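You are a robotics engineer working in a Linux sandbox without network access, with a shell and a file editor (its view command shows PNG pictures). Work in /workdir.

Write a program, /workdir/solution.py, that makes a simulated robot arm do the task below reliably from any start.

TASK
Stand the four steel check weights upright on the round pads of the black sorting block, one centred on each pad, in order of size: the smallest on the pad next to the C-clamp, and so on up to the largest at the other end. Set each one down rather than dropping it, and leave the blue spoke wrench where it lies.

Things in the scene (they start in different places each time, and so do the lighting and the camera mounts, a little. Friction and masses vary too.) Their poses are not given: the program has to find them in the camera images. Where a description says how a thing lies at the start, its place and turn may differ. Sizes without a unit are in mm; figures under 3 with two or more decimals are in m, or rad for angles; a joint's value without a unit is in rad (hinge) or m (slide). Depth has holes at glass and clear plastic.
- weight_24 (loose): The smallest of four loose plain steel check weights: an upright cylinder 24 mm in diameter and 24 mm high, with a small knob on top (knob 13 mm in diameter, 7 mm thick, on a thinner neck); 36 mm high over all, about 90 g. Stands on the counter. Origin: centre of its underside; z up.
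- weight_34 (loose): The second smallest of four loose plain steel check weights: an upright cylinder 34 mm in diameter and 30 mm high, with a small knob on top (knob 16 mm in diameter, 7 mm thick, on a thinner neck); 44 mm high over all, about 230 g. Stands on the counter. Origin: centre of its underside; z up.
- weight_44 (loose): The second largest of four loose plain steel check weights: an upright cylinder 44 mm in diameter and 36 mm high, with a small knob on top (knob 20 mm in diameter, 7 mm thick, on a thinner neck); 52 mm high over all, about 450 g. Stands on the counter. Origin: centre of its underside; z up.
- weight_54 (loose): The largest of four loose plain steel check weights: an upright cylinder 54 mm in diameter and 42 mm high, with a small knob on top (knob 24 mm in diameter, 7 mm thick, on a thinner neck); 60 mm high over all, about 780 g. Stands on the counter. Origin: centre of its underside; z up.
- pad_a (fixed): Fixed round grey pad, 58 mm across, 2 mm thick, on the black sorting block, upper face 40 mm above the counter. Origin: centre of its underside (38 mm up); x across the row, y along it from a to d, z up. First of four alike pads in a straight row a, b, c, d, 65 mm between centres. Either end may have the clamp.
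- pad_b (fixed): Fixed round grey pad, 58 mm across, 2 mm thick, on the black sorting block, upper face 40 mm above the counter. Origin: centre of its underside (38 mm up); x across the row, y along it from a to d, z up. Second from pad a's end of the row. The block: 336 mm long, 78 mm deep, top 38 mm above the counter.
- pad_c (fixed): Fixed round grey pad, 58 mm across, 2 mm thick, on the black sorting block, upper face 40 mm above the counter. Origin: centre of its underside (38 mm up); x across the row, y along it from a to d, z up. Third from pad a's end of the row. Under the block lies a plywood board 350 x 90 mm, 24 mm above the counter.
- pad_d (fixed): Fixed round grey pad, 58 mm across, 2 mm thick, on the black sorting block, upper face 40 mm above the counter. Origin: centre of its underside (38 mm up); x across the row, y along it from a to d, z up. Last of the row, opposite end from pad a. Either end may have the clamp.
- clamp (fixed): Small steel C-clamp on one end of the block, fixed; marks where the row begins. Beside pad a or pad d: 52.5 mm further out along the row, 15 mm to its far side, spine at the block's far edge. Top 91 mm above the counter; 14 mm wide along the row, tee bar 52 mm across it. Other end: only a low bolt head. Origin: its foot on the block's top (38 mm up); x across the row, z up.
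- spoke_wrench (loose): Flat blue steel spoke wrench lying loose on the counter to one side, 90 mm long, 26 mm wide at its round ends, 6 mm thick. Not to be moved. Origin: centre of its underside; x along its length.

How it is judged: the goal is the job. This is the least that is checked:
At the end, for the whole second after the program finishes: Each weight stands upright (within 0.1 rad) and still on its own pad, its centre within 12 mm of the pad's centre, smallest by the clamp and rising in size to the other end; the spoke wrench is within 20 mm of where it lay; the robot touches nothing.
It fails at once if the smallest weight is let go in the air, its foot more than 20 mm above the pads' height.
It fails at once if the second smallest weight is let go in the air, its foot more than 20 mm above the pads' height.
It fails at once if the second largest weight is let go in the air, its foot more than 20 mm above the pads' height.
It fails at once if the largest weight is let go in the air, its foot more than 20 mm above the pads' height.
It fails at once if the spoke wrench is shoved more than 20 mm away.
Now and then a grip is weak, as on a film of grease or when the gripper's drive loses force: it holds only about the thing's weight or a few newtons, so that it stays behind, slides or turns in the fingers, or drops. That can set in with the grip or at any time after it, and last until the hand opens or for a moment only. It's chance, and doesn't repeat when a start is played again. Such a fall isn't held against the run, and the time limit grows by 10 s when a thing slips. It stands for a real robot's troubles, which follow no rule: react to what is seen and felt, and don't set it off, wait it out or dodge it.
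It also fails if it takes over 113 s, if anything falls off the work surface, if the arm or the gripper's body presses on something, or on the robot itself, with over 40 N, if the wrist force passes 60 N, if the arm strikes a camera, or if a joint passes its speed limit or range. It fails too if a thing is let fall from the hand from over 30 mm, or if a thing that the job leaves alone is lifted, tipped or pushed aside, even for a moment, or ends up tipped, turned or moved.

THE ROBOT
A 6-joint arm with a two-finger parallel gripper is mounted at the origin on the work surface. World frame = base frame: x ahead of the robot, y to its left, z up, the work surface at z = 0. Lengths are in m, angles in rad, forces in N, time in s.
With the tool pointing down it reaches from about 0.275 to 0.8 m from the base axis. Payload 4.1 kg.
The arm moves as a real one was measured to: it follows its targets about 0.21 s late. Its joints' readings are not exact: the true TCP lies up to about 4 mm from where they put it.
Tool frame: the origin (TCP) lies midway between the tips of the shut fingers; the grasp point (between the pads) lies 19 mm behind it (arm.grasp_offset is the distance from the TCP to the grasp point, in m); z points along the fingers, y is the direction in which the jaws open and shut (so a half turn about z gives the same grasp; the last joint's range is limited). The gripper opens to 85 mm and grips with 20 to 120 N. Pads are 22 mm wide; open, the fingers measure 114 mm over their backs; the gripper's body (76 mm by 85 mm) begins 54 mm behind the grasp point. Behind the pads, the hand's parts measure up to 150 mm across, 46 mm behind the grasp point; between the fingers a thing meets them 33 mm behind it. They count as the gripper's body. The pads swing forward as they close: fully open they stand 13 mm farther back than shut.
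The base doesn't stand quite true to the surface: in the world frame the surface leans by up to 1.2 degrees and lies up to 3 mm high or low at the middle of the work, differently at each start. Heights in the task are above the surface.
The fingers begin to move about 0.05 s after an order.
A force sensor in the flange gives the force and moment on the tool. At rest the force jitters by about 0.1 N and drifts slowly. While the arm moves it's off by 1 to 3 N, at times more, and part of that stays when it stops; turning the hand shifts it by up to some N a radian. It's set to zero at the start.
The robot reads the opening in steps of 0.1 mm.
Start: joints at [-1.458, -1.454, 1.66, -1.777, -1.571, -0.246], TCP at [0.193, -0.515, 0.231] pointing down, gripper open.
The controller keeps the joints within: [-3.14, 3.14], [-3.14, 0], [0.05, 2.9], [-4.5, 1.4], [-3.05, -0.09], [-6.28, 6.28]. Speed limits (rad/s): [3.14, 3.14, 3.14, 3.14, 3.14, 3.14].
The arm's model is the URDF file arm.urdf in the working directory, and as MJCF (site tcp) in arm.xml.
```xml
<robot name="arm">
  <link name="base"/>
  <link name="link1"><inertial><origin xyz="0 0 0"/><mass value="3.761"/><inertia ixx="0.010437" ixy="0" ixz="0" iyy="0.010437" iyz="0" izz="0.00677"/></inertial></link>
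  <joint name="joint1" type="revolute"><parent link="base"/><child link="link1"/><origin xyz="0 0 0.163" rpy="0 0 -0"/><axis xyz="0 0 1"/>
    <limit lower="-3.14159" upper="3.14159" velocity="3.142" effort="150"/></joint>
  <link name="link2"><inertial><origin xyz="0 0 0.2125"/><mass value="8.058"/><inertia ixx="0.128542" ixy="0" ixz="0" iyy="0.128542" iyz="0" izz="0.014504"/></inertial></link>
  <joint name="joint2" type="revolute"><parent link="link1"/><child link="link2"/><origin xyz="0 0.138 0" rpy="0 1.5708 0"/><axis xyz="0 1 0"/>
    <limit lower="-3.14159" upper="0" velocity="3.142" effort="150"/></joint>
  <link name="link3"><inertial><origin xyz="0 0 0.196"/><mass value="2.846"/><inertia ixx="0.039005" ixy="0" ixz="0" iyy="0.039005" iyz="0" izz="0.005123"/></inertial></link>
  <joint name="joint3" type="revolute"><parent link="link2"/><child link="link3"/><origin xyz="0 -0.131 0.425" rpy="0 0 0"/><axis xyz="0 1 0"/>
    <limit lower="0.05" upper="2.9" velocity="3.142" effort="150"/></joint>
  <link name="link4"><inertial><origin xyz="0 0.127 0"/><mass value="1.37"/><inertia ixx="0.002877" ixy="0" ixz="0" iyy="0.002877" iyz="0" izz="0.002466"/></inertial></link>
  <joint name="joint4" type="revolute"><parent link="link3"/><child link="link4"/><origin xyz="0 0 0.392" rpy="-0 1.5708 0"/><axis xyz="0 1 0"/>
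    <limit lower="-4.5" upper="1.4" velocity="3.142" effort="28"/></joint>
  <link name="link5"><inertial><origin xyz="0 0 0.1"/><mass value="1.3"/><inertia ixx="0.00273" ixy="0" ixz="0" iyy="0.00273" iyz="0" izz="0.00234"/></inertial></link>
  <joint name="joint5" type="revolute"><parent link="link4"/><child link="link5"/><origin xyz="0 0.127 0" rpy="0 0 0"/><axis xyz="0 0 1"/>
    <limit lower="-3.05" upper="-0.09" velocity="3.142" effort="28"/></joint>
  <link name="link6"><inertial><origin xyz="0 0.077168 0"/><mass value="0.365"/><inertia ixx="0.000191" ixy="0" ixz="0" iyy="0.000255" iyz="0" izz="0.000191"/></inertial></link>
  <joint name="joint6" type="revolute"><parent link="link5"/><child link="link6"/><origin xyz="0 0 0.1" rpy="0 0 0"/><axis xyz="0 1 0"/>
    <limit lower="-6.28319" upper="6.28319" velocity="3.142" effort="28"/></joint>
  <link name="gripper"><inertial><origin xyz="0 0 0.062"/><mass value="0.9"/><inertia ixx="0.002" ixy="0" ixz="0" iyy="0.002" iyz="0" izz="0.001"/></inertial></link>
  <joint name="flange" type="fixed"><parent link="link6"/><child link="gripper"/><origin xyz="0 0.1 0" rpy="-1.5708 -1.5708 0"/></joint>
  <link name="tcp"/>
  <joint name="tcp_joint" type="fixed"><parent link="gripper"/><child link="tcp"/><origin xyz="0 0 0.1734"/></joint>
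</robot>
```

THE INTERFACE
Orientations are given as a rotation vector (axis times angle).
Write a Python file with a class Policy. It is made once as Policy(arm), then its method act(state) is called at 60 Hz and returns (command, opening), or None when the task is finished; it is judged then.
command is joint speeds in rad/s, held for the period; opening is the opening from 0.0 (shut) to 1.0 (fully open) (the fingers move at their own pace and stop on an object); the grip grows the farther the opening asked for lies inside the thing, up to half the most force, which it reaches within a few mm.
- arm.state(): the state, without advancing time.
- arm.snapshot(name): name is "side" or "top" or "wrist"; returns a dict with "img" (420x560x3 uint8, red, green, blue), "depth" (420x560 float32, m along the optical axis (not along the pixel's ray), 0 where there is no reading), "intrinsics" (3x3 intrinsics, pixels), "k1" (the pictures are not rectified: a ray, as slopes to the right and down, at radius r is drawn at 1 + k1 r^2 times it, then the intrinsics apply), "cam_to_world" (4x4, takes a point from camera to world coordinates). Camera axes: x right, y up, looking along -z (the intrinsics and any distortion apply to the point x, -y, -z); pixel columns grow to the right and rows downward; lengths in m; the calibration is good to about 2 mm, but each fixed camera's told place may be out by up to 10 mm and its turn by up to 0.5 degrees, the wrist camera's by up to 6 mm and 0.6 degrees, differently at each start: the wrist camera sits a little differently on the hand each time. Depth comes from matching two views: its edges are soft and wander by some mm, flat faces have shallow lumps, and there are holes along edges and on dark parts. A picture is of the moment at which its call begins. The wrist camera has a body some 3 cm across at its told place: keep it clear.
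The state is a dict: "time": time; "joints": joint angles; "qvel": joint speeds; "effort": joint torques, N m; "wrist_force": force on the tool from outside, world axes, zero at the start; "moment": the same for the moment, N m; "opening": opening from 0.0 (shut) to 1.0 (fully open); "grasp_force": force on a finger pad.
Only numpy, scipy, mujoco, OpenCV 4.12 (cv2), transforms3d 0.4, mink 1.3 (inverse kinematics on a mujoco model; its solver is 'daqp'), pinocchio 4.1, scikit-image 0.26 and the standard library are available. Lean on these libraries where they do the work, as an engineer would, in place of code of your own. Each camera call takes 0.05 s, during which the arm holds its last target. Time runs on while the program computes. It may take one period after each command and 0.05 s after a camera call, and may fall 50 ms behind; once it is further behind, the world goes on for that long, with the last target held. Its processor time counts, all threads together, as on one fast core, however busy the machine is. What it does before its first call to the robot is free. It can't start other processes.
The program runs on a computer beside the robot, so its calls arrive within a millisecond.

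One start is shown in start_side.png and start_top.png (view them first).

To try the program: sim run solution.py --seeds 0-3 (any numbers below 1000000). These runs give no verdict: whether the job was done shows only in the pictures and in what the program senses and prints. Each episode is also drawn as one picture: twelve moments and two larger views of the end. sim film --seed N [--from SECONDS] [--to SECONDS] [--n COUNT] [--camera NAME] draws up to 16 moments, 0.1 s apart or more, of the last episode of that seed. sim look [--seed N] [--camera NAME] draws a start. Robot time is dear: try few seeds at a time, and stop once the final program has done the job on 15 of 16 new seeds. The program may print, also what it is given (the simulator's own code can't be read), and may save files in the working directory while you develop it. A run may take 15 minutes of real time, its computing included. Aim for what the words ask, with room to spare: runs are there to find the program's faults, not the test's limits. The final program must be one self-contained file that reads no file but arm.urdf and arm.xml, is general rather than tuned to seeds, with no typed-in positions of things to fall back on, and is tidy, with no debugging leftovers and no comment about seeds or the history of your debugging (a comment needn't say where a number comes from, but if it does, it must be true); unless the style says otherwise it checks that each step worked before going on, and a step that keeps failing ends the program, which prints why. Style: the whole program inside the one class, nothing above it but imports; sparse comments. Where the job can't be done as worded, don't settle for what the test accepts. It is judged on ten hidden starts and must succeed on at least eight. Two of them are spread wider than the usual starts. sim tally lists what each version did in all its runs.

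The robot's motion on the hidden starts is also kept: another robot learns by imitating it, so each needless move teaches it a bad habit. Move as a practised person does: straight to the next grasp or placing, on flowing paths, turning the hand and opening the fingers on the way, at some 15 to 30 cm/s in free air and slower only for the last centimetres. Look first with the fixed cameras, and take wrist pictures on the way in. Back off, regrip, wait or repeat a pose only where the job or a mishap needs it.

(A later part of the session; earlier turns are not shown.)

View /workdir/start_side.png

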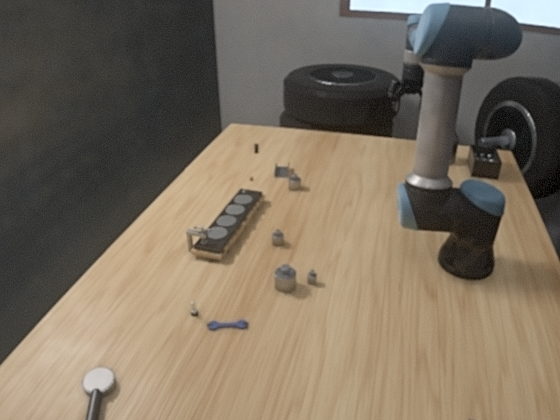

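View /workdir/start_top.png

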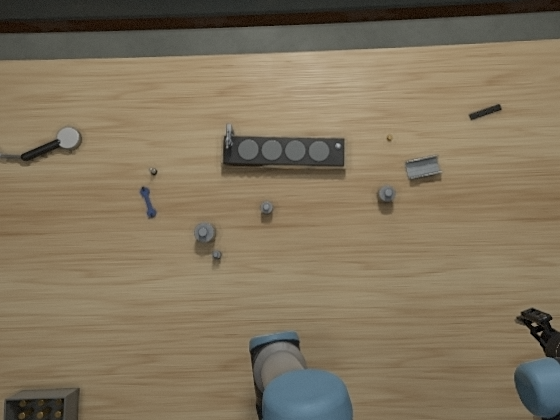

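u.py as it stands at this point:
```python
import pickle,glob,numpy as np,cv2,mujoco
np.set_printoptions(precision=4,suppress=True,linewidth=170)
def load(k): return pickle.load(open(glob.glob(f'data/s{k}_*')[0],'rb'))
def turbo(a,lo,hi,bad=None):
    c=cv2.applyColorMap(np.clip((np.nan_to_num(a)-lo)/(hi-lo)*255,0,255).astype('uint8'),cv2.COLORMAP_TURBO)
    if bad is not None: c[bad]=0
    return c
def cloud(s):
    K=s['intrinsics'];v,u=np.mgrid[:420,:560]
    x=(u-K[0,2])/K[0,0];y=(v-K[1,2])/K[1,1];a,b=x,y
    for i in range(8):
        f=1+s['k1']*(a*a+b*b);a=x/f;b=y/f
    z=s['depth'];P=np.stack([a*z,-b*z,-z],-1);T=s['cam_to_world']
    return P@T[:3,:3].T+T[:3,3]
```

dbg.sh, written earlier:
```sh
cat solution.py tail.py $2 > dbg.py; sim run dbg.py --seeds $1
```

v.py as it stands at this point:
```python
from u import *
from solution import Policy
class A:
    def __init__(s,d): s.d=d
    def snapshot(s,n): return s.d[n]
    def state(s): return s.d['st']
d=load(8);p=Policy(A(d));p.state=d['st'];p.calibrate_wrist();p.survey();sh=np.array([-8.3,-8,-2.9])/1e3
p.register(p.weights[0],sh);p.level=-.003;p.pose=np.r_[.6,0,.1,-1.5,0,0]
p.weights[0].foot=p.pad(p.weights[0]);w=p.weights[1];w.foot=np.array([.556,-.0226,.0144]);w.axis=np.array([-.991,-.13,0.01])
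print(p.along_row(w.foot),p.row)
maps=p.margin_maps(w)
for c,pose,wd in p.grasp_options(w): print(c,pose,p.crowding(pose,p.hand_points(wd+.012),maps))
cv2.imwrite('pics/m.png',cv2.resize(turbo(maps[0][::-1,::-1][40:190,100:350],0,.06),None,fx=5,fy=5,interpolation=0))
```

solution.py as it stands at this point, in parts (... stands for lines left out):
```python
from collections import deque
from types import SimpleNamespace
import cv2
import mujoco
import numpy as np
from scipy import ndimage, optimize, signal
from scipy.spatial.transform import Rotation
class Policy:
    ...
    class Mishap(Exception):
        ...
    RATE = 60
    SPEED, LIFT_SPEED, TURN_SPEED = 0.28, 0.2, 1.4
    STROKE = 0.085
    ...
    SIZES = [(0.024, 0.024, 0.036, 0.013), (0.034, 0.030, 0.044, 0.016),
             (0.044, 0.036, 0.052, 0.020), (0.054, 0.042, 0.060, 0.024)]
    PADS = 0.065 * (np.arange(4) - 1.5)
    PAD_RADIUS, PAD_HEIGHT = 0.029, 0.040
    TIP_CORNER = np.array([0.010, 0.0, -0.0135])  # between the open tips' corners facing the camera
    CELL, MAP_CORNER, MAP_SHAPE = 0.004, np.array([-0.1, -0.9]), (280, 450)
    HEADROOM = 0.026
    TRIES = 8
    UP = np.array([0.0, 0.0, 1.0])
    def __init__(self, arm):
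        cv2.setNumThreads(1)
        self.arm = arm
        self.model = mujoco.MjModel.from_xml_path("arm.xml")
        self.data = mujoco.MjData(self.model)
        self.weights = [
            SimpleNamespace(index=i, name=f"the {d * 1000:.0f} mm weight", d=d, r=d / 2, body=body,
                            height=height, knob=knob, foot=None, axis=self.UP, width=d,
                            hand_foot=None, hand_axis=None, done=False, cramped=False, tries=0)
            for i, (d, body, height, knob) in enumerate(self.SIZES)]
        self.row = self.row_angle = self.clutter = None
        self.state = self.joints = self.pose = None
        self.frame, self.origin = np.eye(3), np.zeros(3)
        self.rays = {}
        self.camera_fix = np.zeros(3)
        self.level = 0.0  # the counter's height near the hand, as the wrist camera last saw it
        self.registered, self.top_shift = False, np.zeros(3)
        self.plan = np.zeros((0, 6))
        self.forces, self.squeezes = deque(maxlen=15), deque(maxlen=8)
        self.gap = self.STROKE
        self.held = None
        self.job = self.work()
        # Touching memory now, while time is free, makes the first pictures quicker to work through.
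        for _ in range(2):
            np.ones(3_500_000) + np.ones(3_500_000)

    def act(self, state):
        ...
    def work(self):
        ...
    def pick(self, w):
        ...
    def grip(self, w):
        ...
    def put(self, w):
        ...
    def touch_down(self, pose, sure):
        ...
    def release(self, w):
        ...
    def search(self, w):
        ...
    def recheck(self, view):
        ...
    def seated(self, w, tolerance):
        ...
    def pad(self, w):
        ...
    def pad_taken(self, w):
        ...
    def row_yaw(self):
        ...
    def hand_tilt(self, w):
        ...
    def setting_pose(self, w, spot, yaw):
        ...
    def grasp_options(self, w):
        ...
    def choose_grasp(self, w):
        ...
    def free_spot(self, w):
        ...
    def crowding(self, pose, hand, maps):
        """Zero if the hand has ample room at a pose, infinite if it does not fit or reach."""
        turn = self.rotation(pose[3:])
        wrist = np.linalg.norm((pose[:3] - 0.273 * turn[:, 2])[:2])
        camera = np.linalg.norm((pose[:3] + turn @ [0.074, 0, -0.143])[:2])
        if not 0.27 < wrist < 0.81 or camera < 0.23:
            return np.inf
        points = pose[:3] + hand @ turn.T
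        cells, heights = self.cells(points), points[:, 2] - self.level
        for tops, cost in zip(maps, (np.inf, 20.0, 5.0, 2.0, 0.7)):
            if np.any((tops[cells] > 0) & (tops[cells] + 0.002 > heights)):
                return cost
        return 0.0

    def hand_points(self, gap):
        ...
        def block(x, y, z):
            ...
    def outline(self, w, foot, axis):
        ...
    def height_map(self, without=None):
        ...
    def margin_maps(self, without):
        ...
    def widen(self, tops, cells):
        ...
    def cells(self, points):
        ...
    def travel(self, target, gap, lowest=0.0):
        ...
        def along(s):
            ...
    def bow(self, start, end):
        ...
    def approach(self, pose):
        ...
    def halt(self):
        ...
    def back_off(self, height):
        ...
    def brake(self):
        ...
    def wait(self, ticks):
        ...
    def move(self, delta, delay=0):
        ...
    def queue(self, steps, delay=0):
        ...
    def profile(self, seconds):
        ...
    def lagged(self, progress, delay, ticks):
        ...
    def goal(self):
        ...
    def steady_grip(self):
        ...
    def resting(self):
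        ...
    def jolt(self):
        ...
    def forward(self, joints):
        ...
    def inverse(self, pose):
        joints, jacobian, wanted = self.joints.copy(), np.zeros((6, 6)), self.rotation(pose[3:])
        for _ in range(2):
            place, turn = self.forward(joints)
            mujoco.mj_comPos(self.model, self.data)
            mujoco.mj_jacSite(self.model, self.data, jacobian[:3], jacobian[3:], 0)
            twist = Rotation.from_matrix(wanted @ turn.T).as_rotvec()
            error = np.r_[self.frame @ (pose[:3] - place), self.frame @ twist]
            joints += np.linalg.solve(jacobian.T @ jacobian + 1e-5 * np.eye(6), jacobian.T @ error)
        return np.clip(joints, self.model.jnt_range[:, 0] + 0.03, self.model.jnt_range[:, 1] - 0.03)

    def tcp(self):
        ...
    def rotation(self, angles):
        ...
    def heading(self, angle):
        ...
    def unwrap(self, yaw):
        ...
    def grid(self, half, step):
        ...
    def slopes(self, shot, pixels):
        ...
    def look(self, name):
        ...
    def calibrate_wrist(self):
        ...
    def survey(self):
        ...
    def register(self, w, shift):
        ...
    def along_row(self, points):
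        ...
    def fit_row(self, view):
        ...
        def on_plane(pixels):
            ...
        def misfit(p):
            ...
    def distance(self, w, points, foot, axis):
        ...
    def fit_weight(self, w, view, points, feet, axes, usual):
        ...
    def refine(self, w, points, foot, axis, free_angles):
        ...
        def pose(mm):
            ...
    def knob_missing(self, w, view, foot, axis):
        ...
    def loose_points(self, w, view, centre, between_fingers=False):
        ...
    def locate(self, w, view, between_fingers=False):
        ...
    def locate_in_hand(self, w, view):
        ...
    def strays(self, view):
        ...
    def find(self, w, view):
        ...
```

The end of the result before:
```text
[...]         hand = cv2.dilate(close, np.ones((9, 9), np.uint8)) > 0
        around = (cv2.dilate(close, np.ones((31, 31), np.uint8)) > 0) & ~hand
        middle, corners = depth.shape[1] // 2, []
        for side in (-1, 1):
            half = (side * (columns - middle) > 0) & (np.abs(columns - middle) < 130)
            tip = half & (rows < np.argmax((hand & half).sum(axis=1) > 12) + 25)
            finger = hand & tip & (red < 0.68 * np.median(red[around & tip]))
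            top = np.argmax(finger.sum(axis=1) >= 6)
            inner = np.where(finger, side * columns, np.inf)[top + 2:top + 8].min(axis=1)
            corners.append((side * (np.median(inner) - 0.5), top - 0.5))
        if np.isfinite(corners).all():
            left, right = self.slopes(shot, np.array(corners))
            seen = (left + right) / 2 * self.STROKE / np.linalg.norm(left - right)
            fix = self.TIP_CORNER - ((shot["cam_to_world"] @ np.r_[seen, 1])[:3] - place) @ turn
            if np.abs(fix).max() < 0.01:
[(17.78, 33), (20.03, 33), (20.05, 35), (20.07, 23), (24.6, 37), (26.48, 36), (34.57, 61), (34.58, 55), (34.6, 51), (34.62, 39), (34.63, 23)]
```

```bash
cd /workdir; sed -i 's/if not 0.27 < wrist < 0.81 or/if not 0.25 + 0.04 * abs(pose[4]) < wrist < 0.82 or/' solution.py
cat > ends.py <<'E'
import cv2,sys,glob,os,numpy as np
t=[]
for s in range(int(sys.argv[1]),int(sys.argv[2])+1):
    im=cv2.imread(max(glob.glob(f'pics/film_*_{s}.png'),key=os.path.getmtime))[675:]
    c=np.hstack([im[:,170:430],im[40:340,700:1100].repeat(3,0)[::2].repeat(3,1)[:,::2]]).copy();cv2.putText(c,str(s),(5,25),0,.8,(0,255,255),2);t.append(c)
cv2.imwrite('pics/m.png',np.vstack([np.hstack(t[i:i+2]) for i in range(0,len(t),2)]))
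E
sim run solution.py --seeds 100-107 | grep -v drawn; python ends.py 100 107
```

View /workdir/pics/m.png

```text
seed 100: ran (23.63 s, 0.5 s of it while the program computed)
  peaks (forces smoothed over 0.04 s; joint_speed as a share of its limit): {'wrist_N': 14.31, 'joint_speed': 0.42}
  printed:
    All four weights stand on their pads.
seed 101: ran (25.38 s, 0.57 s of it while the program computed)
  peaks (forces smoothed over 0.04 s; joint_speed as a share of its limit): {'wrist_N': 15.41, 'joint_speed': 0.39}
  printed:
    All four weights stand on their pads.
seed 102: ran (25.36 s, 0.49 s of it while the program computed)
  peaks (forces smoothed over 0.04 s; joint_speed as a share of its limit): {'wrist_N': 13.73, 'joint_speed': 0.28}
  printed:
    All four weights stand on their pads.
seed 103: ran (28.4 s, 0.47 s of it while the program computed)
  peaks (forces smoothed over 0.04 s; joint_speed as a share of its limit): {'wrist_N': 21.56, 'joint_speed': 0.56}
  printed:
    19.0 s, the 54 mm weight: it slipped out of the fingers
    21.3 s, the 54 mm weight: it slipped out of the fingers
    All four weights stand on their pads.
seed 104: ran (24.58 s)
  peaks (forces smoothed over 0.04 s; joint_speed as a share of its limit): {'wrist_N': 18.56, 'joint_speed': 0.28}
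  printed:
    All four weights stand on their pads.
seed 105: ran (26.27 s, 0.28 s of it while the program computed)
  peaks (forces smoothed over 0.04 s; joint_speed as a share of its limit): {'wrist_N': 22.62, 'joint_speed': 0.52}
  printed:
    19.4 s, the 54 mm weight: it slipped out of the fingers
    All four weights stand on their pads.
seed 106: ran (25.48 s, 0.2 s of it while the program computed)
  peaks (forces smoothed over 0.04 s; joint_speed as a share of its limit): {'wrist_N': 13.77, 'joint_speed': 0.34}
  printed:
    All four weights stand on their pads.
seed 107: ran (25.7 s)
  peaks (forces smoothed over 0.04 s; joint_speed as a share of its limit): {'wrist_N': 18.42, 'joint_speed': 0.26}
  printed:
    All four weights stand on their pads.
8 run
```

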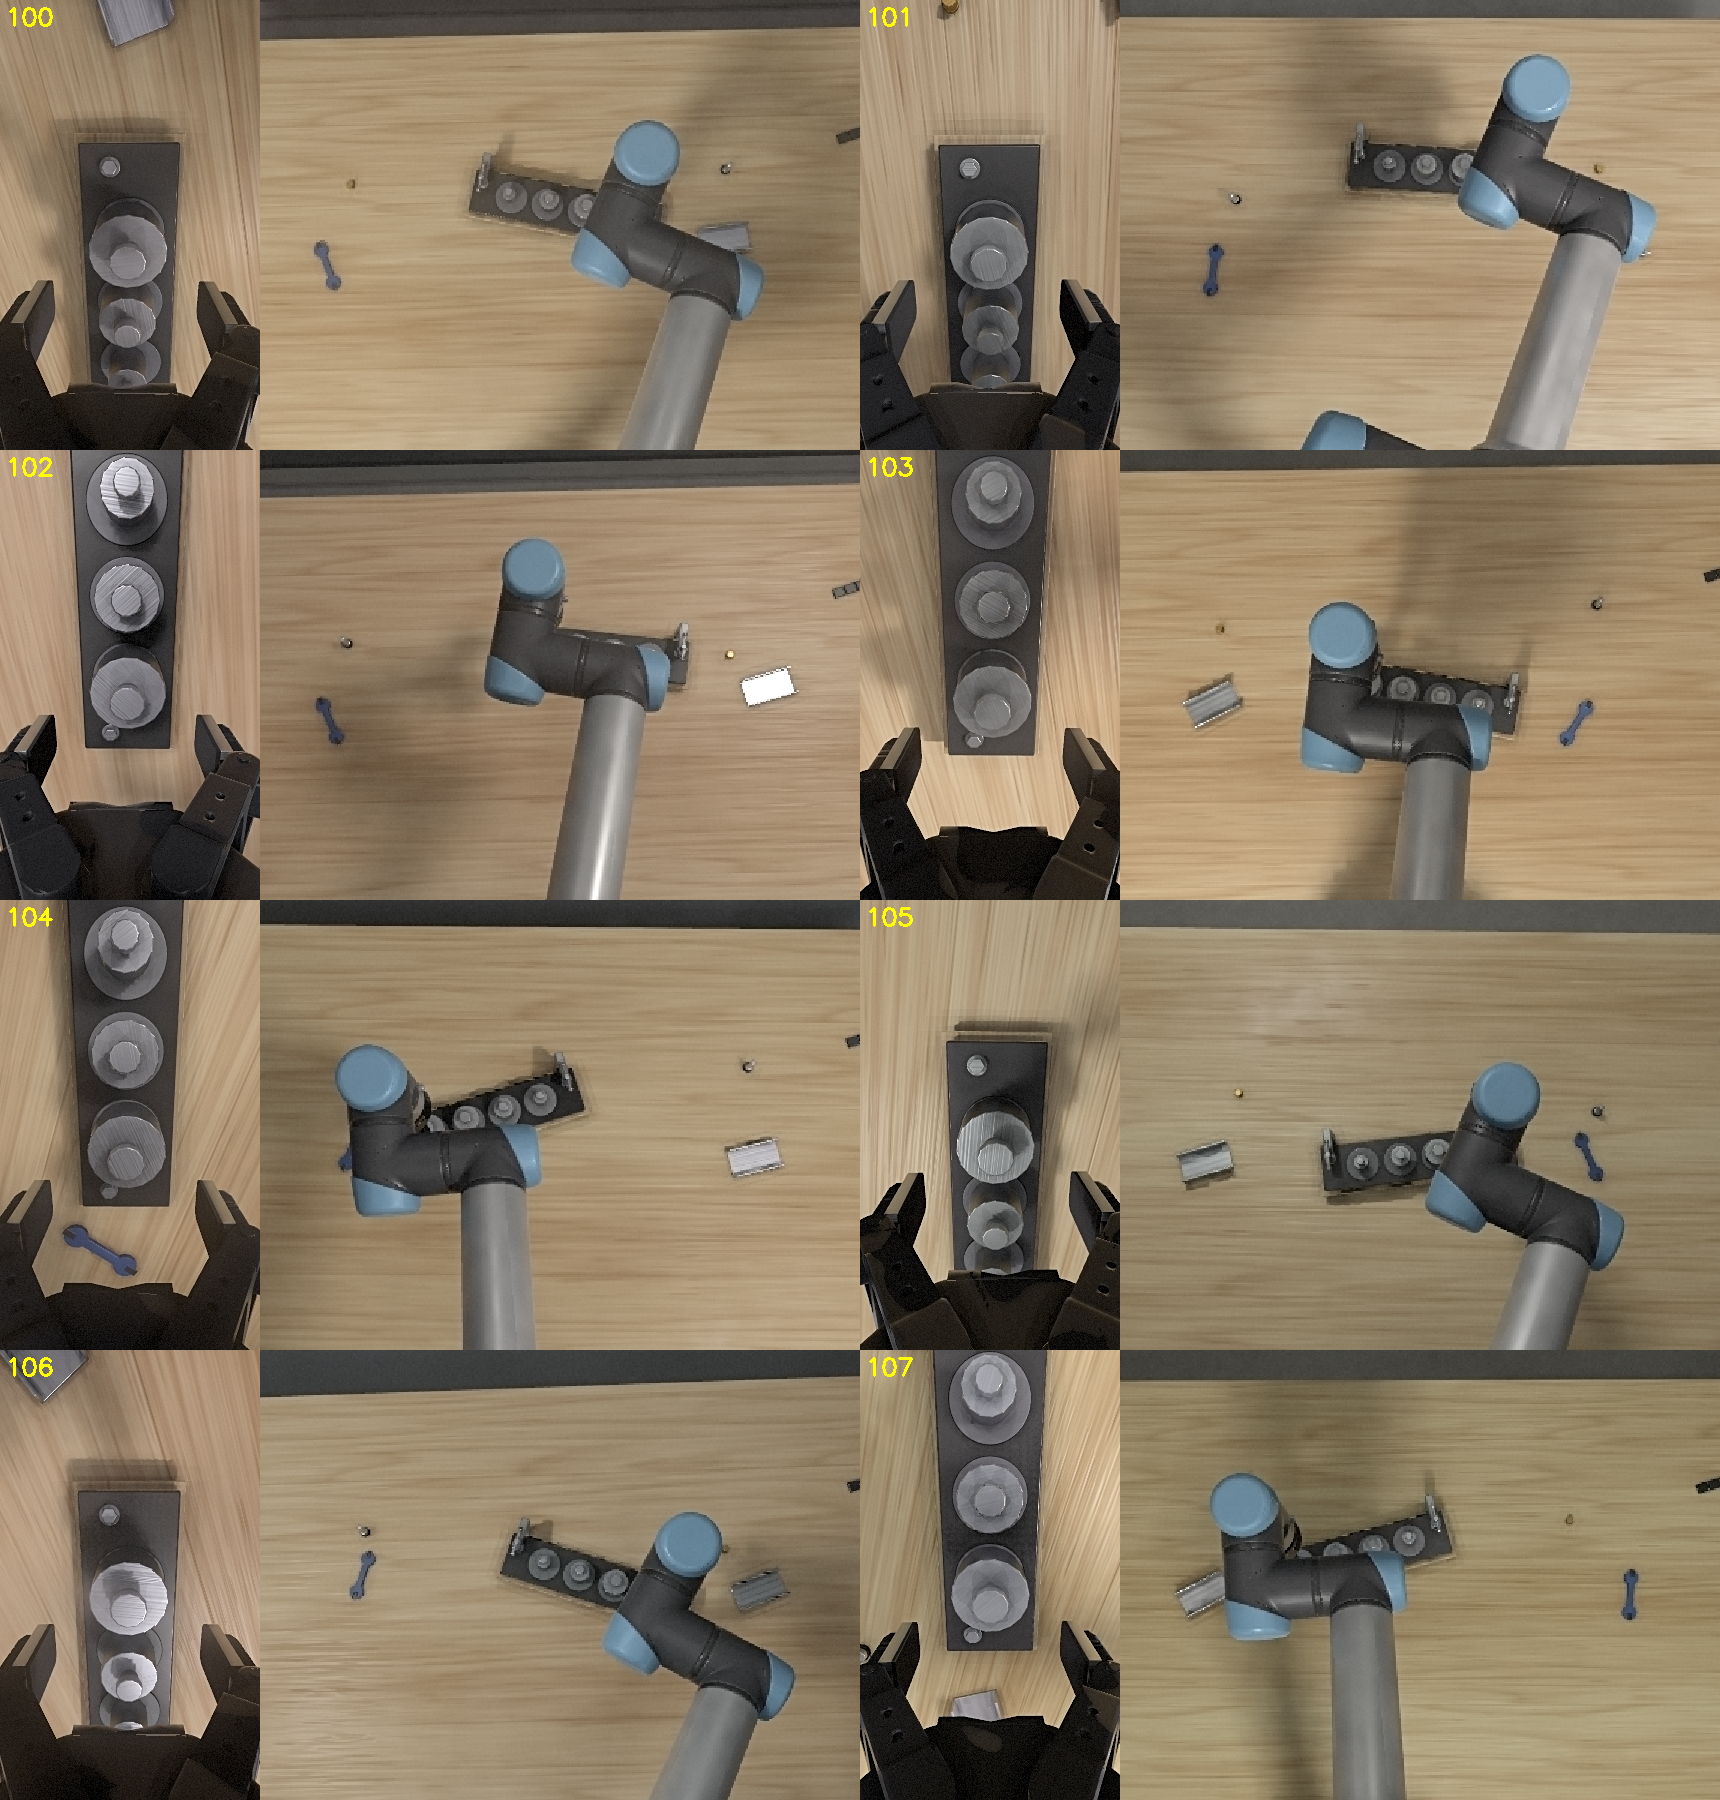

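```bash
cd /workdir; cat > v.py <<'E'
from u import *
import time,sys,resource
src=open('solution.py').read()
if sys.argv[1]=='0': src=src.replace("for _ in range(2):\n            np.ones","for _ in range(0):\n            np.ones")
exec(src)
class A:
    def __init__(s,d): s.d=d
    def snapshot(s,n): return s.d[n]
    def state(s): return s.d['st']
d=load(3);p=Policy(A(d));f=resource.getrusage(0).ru_minflt;t=time.process_time();p.act(d['st']);print(sys.argv[1],'%.3f'%(time.process_time()-t),resource.getrusage(0).ru_minflt-f)
E
for i in 1 2 3 4; do for k in 0 1; do OPENBLAS_NUM_THREADS=1 python v.py $k; done; done; sim film --seed 103 --from 18.2 --to 22.7 --n 16 --camera wrist;  cp $(ls -t pics/part* | head -1) pics/m.png
```

View /workdir/pics/m.png

```text
0 0.087 6992
1 0.091 6960
0 0.240 6994
1 0.092 6954
0 0.107 7505
1 0.091 6955
0 0.098 6994
1 0.097 7467
picture: /workdir/pics/part_3_103.png
```

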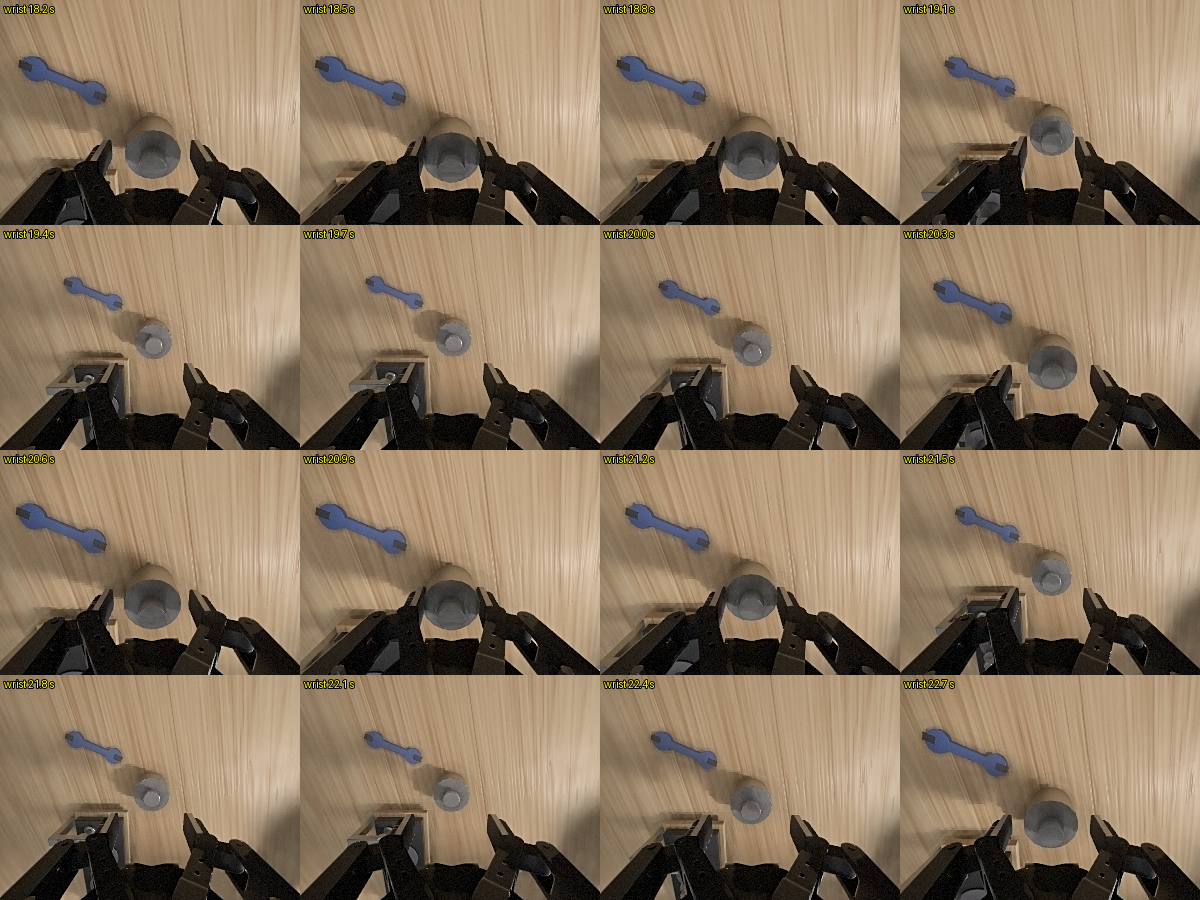

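```bash
cd /workdir; python - <<'E'
exec(open('ed.py').read())
rep("""        # Touching memory now, while time is free, makes the first pictures quicker to work through.
        for _ in range(2):
            np.ones(3_500_000) + np.ones(3_500_000)
""","")
open('solution.py','w').write(s)
E
sim run solution.py --seeds 200-207 | grep -v "drawn\|printed"; python ends.py 200 207
```

View /workdir/pics/m.png

```text
seed 200: ran (22.62 s, 0.19 s of it while the program computed)
  peaks (forces smoothed over 0.04 s; joint_speed as a share of its limit): {'wrist_N': 14.1, 'joint_speed': 0.31}
    All four weights stand on their pads.
seed 201: ran (23.1 s, 0.22 s of it while the program computed)
  peaks (forces smoothed over 0.04 s; joint_speed as a share of its limit): {'wrist_N': 21.45, 'joint_speed': 0.26}
    All four weights stand on their pads.
seed 202: ran (24.2 s, 0.17 s of it while the program computed)
  peaks (forces smoothed over 0.04 s; joint_speed as a share of its limit): {'wrist_N': 17.0, 'joint_speed': 0.26}
    All four weights stand on their pads.
seed 203: ran (25.22 s, 0.22 s of it while the program computed)
  peaks (forces smoothed over 0.04 s; joint_speed as a share of its limit): {'wrist_N': 20.38, 'joint_speed': 0.3}
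    All four weights stand on their pads.
seed 204: ran (24.33 s)
  peaks (forces smoothed over 0.04 s; joint_speed as a share of its limit): {'wrist_N': 15.24, 'joint_speed': 0.58}
    All four weights stand on their pads.
seed 205: ran (24.85 s)
  peaks (forces smoothed over 0.04 s; joint_speed as a share of its limit): {'wrist_N': 16.56, 'joint_speed': 0.26}
    All four weights stand on their pads.
seed 206: ran (25.48 s, 0.08 s of it while the program computed)
  peaks (forces smoothed over 0.04 s; joint_speed as a share of its limit): {'wrist_N': 18.57, 'joint_speed': 0.39}
    All four weights stand on their pads.
seed 207: ran (26.99 s, 0.09 s of it while the program computed)
  peaks (forces smoothed over 0.04 s; joint_speed as a share of its limit): {'wrist_N': 16.85, 'joint_speed': 0.29}
    All four weights stand on their pads.
8 run
```

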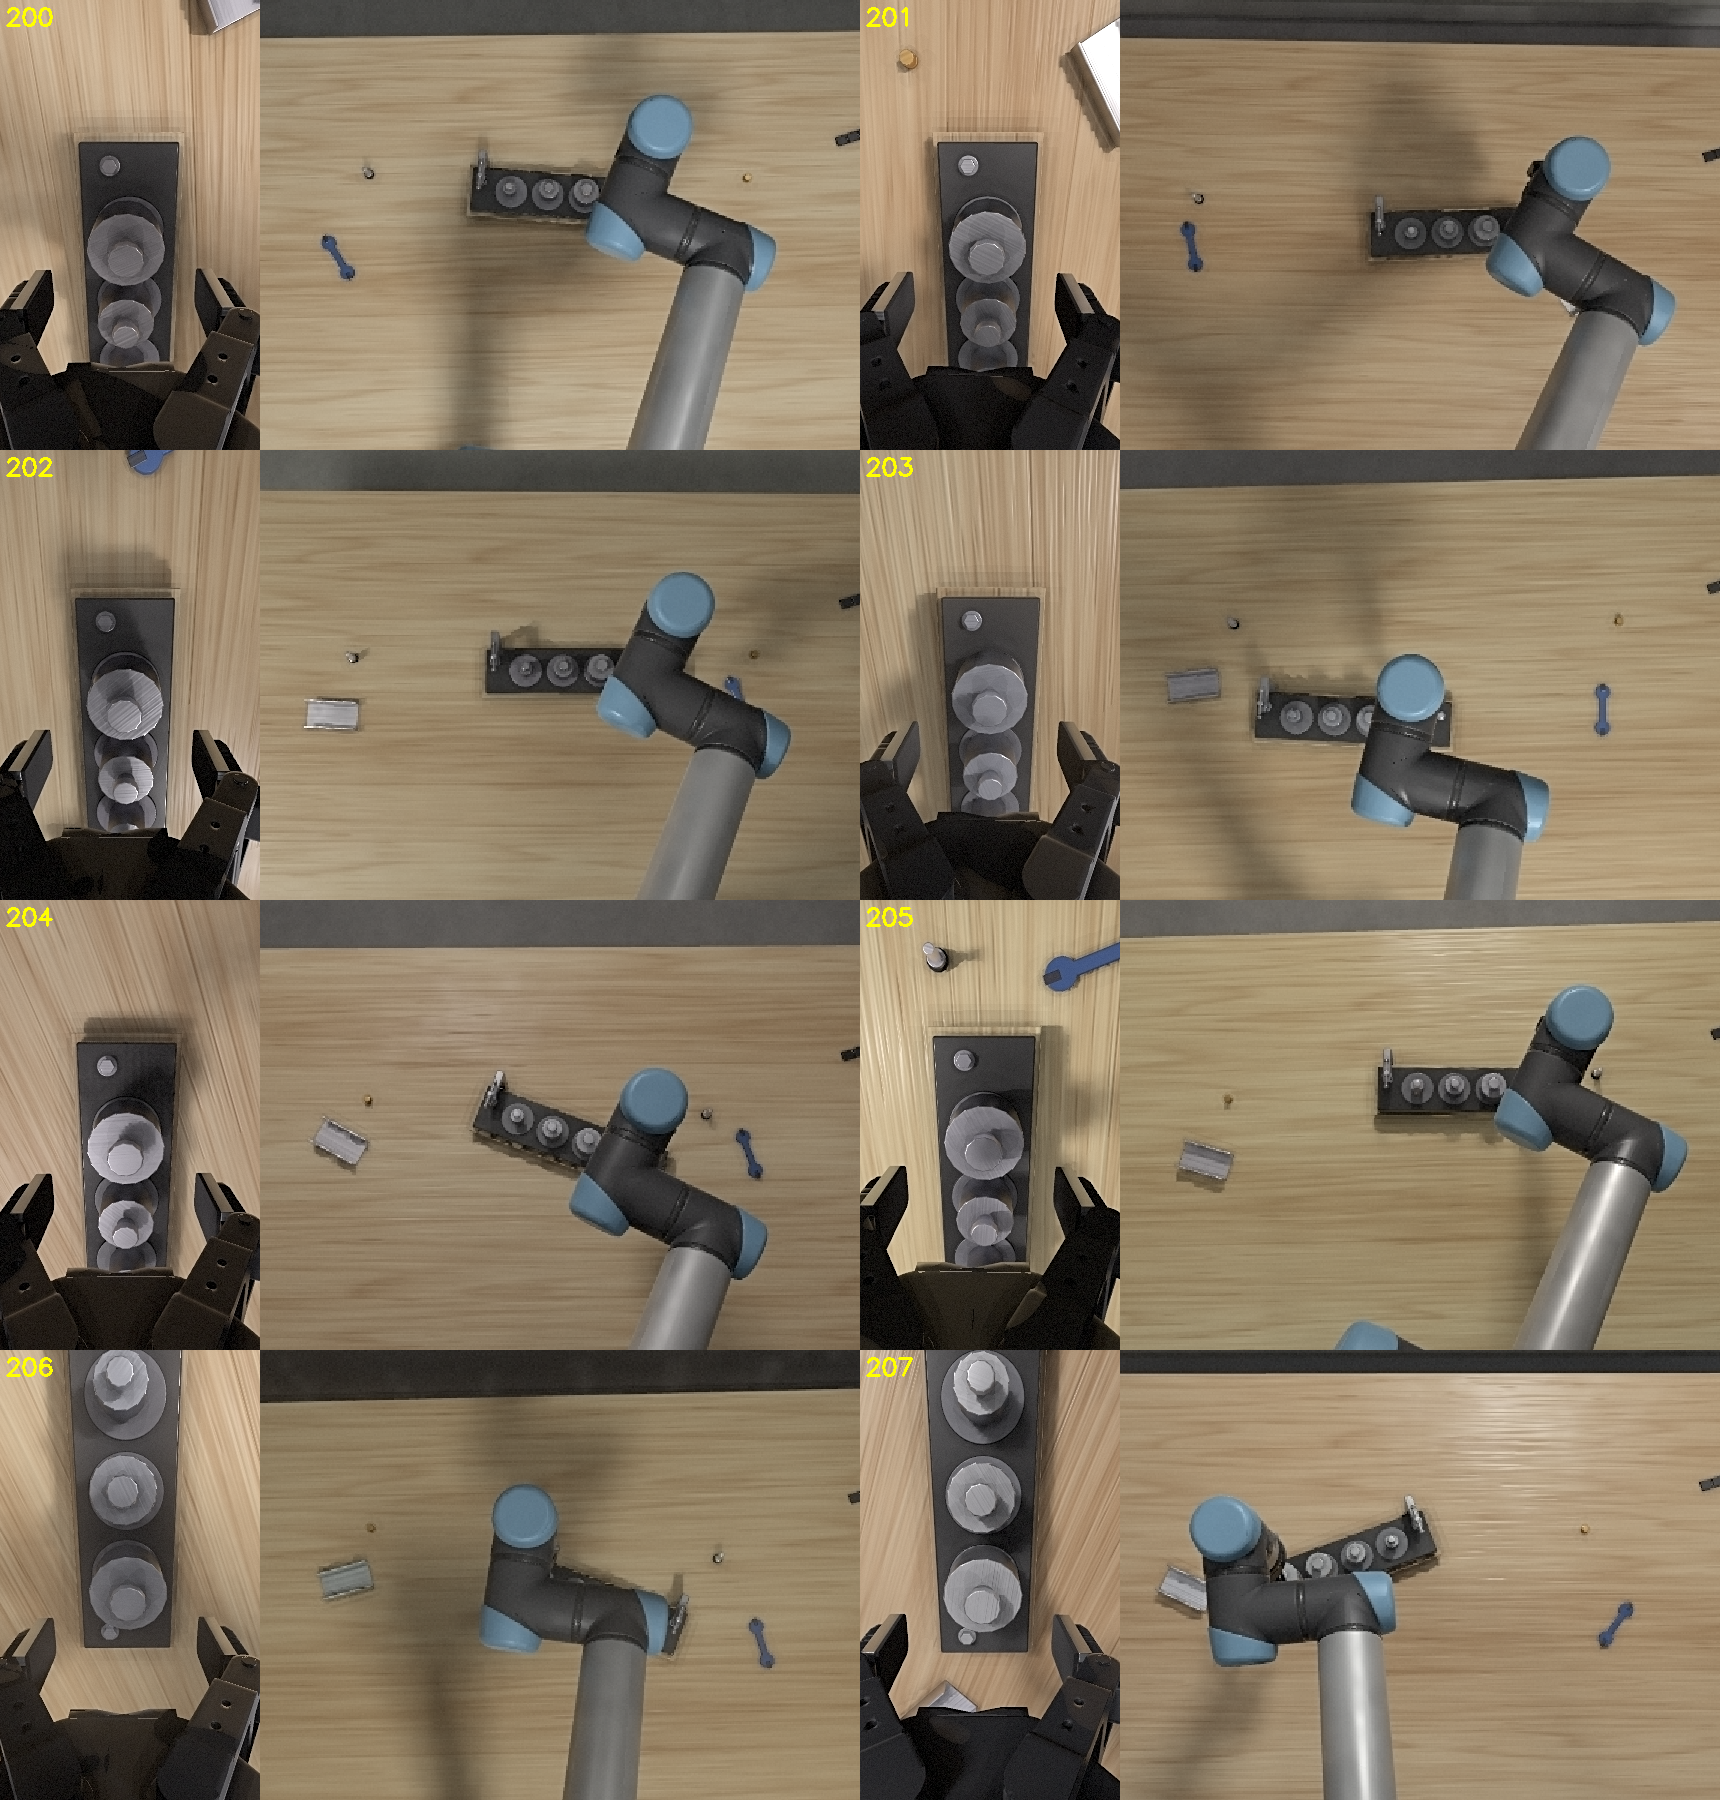

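```bash
cd /workdir; sim run solution.py --seeds 208-215 | grep -v "drawn\|printed"; python ends.py 208 215; sim tally solution.py
```

View /workdir/pics/m.png

```text
seed 208: ran (24.59 s, 0.09 s of it while the program computed)
  peaks (forces smoothed over 0.04 s; joint_speed as a share of its limit): {'wrist_N': 13.76, 'joint_speed': 0.49}
    All four weights stand on their pads.
seed 209: ran (28.27 s, 0.25 s of it while the program computed)
  peaks (forces smoothed over 0.04 s; joint_speed as a share of its limit): {'wrist_N': 19.9, 'joint_speed': 0.29}
    4.9 s, the 24 mm weight: it slipped out of the fingers
    All four weights stand on their pads.
seed 210: ran (25.17 s, 0.17 s of it while the program computed)
  peaks (forces smoothed over 0.04 s; joint_speed as a share of its limit): {'wrist_N': 16.77, 'joint_speed': 0.28}
    All four weights stand on their pads.
seed 211: ran (25.97 s, 0.19 s of it while the program computed)
  peaks (forces smoothed over 0.04 s; joint_speed as a share of its limit): {'wrist_N': 16.8, 'joint_speed': 0.31}
    3.8 s, the 24 mm weight: it slipped out of the fingers
    All four weights stand on their pads.
seed 212: ran (25.38 s)
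  peaks (forces smoothed over 0.04 s; joint_speed as a share of its limit): {'wrist_N': 23.28, 'joint_speed': 0.27}
    All four weights stand on their pads.
seed 213: ran (23.78 s)
  peaks (forces smoothed over 0.04 s; joint_speed as a share of its limit): {'wrist_N': 14.83, 'joint_speed': 0.34}
    All four weights stand on their pads.
seed 214: ran (26.2 s)
  peaks (forces smoothed over 0.04 s; joint_speed as a share of its limit): {'wrist_N': 20.94, 'joint_speed': 0.3}
    All four weights stand on their pads.
seed 215: ran (29.08 s, 0.38 s of it while the program computed)
  peaks (forces smoothed over 0.04 s; joint_speed as a share of its limit): {'wrist_N': 24.08, 'joint_speed': 0.57}
    10.7 s, the 34 mm weight: it slipped out of the fingers
    13.0 s, the 34 mm weight: it slipped out of the fingers
    All four weights stand on their pads.
8 run
version 1, grab.py: 1 runs, on seeds 1; peak wrist force 0 N, highest fall 0 mm, largest shift of a thing to be left alone 0 mm
version 2, grab.py: 11 runs, on seeds 2-12; peak wrist force 0 N, highest fall 0 mm, largest shift of a thing to be left alone 0 mm
version 3, ex.py: 1 runs, on seeds 4; peak wrist force 35 N, highest fall 0 mm, largest shift of a thing to be left alone 0 mm
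version 4, dbg.py: 2 runs, on seeds 1-2; peak wrist force 18 N, highest fall 0 mm, largest shift of a thing to be left alone 0 mm
version 5, dbg.py: 6 runs, on seeds 3-8; peak wrist force 20 N, highest fall 0 mm, largest shift of a thing to be left alone 0 mm
version 6, dbg.py: 2 runs, on seeds 9-10; peak wrist force 63 N, highest fall 38 mm, largest shift of a thing to be left alone 0 mm
version 7, dbg.py: 3 runs, on seeds 9-11; peak wrist force 72 N, highest fall 56 mm, largest shift of a thing to be left alone 0 mm
version 8, dbg.py: 2 runs, on seeds 11-12; peak wrist force 65 N, highest fall 58 mm, largest shift of a thing to be left alone 0 mm
version 9, dbg.py: 3 runs, on seeds 11-13; peak wrist force 24 N, highest fall 64 mm, largest shift of a thing to be left alone 0 mm
version 10, dbg.py: 1 runs, on seeds 14; peak wrist force 41 N, highest fall 53 mm, largest shift of a thing to be left alone 0 mm
version 11, solution.py: 8 runs, on seeds 100-107; peak wrist force 23 N, highest fall 0 mm, largest shift of a thing to be left alone 0 mm
version 12, solution.py as it stands: 16 runs, on seeds 200-215; peak wrist force 24 N, highest fall 0 mm, largest shift of a thing to be left alone 0 mm
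```

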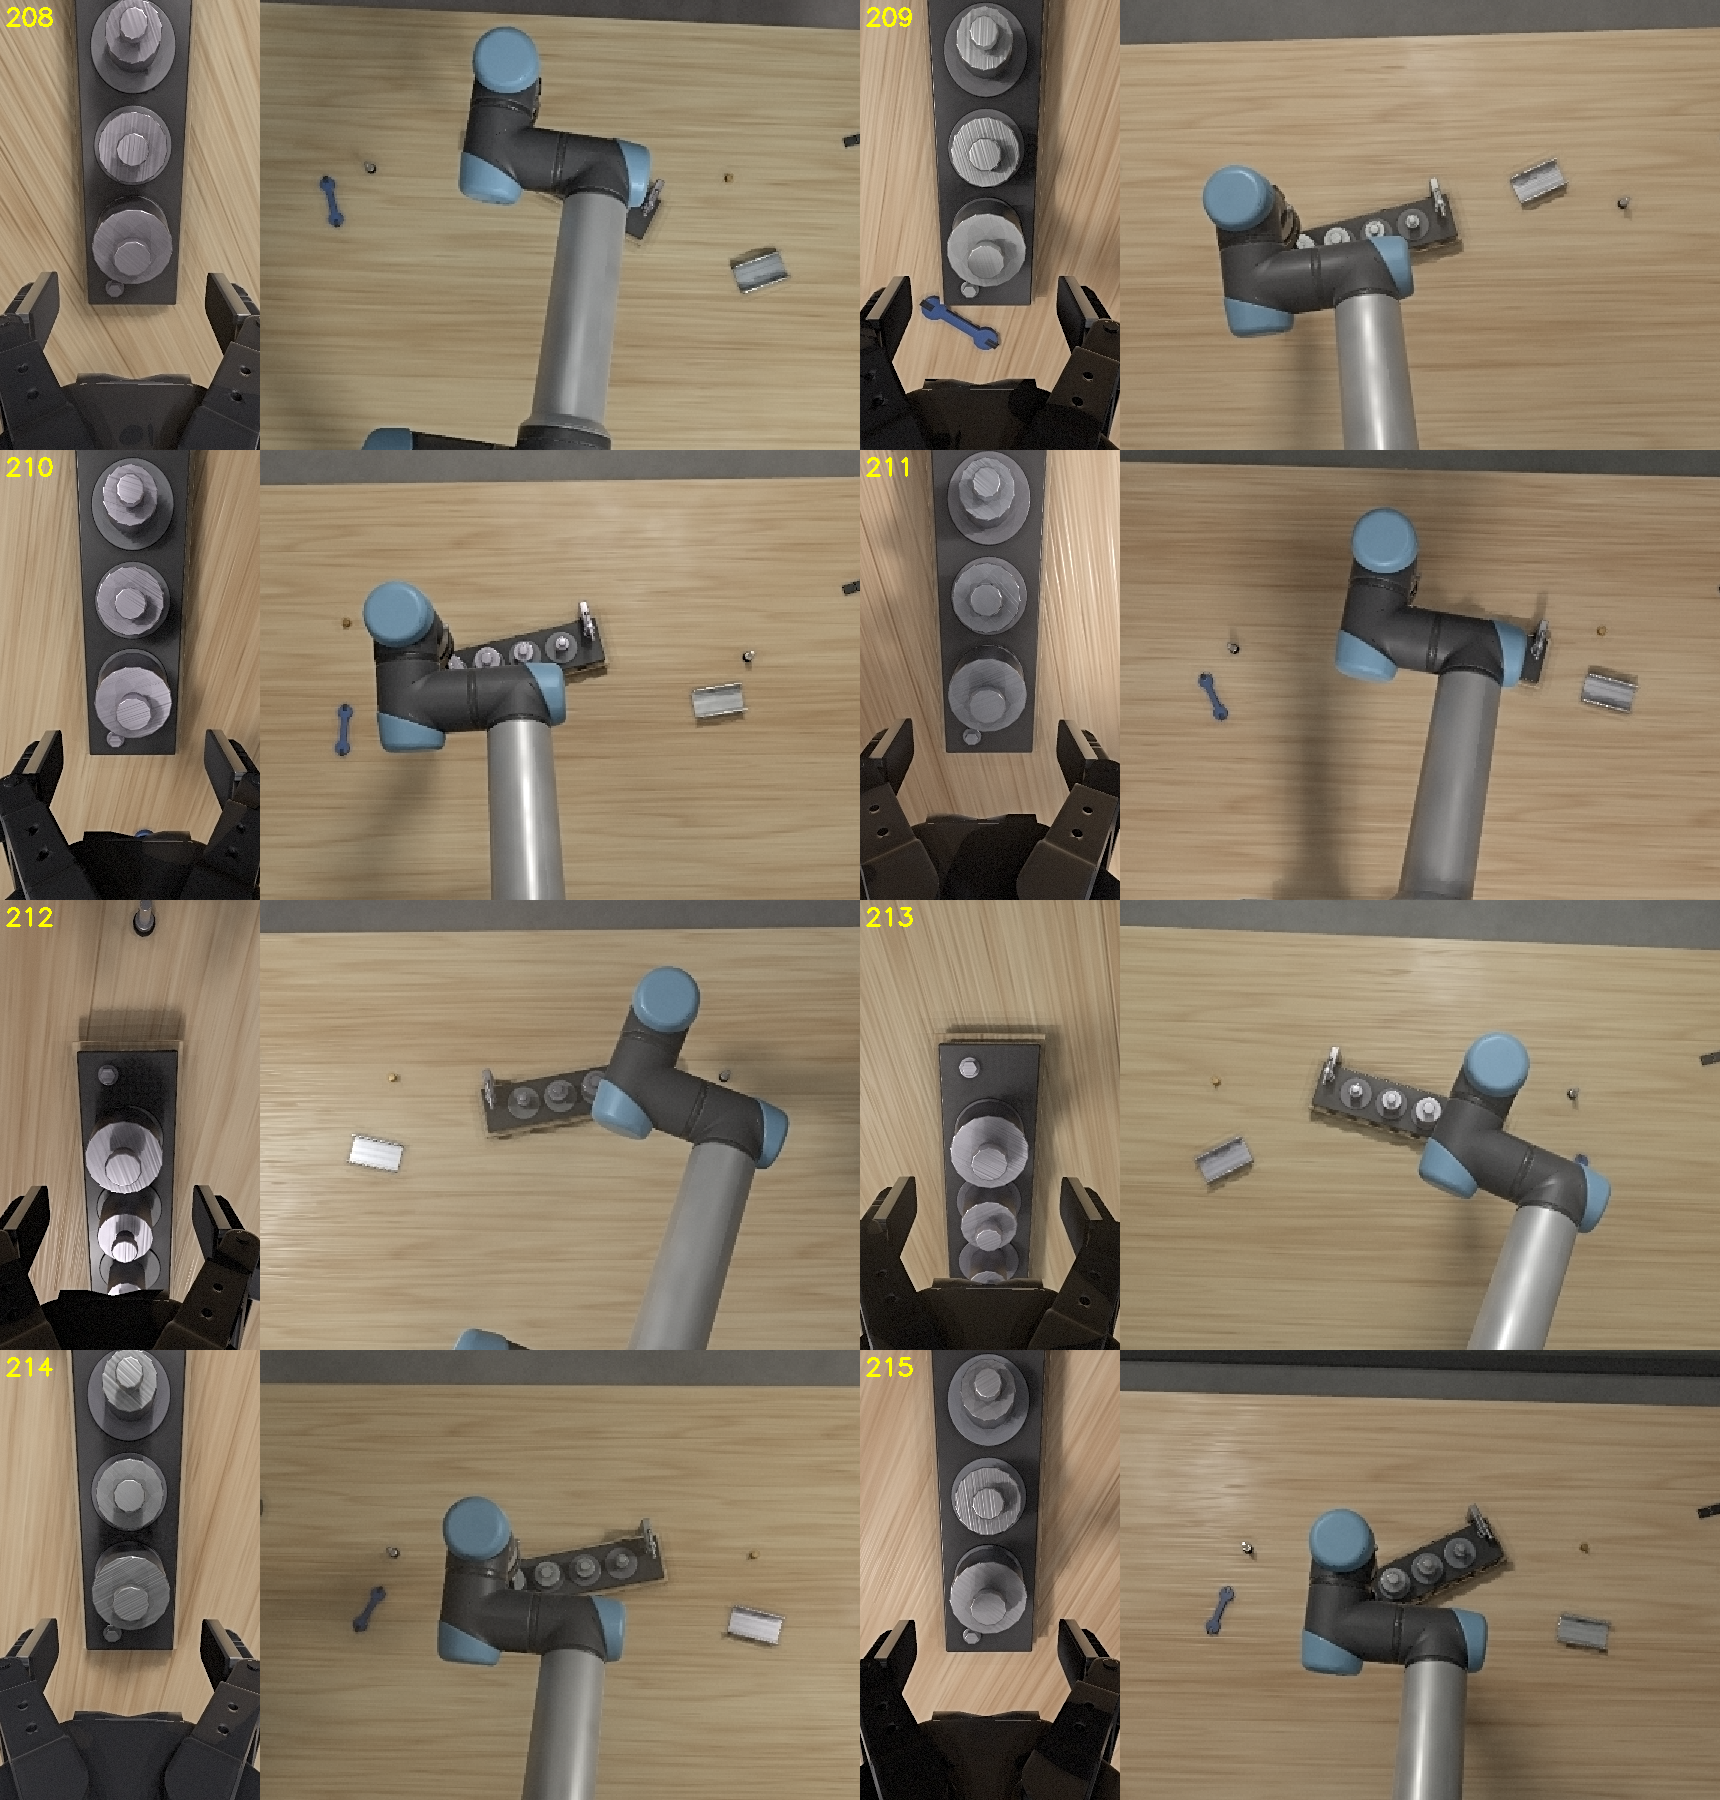

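```bash
cd /workdir; rm -rf data __pycache__ grab.py v.py u.py ex.py off.py tail.py dbg.py dbg.sh pl.py gaps.py ed.py e[1-5].py drop.py slide.py part.py ends.py; ls; grep -n "#" solution.py; sim tally solution.py | tail -1
```

```text
arm.urdf
arm.xml
pics
solution.py
start_side.png
start_top.png
25:    # diameter, body height, whole height, knob diameter
30:    TIP_CORNER = np.array([0.010, 0.0, -0.0135])  # between the open tips' corners facing the camera
51:        self.level = 0.0  # the counter's height near the hand, as the wrist camera last saw it
77:    # ---- the job
249:    # ---- choosing hand poses
295:            # The swing to upright (from knob down: to level) is shared between two tilts of the
296:            # hand, one at the grasp and one at setting down.
414:    # ---- motion
435:            # The fingertips stay above the weight's own height, so that they cannot jam on it.
544:    # ---- kinematics
579:    # ---- seeing
version 12, solution.py as it stands: 16 runs, on seeds 200-215; peak wrist force 24 N, highest fall 0 mm, largest shift of a thing to be left alone 0 mm
```

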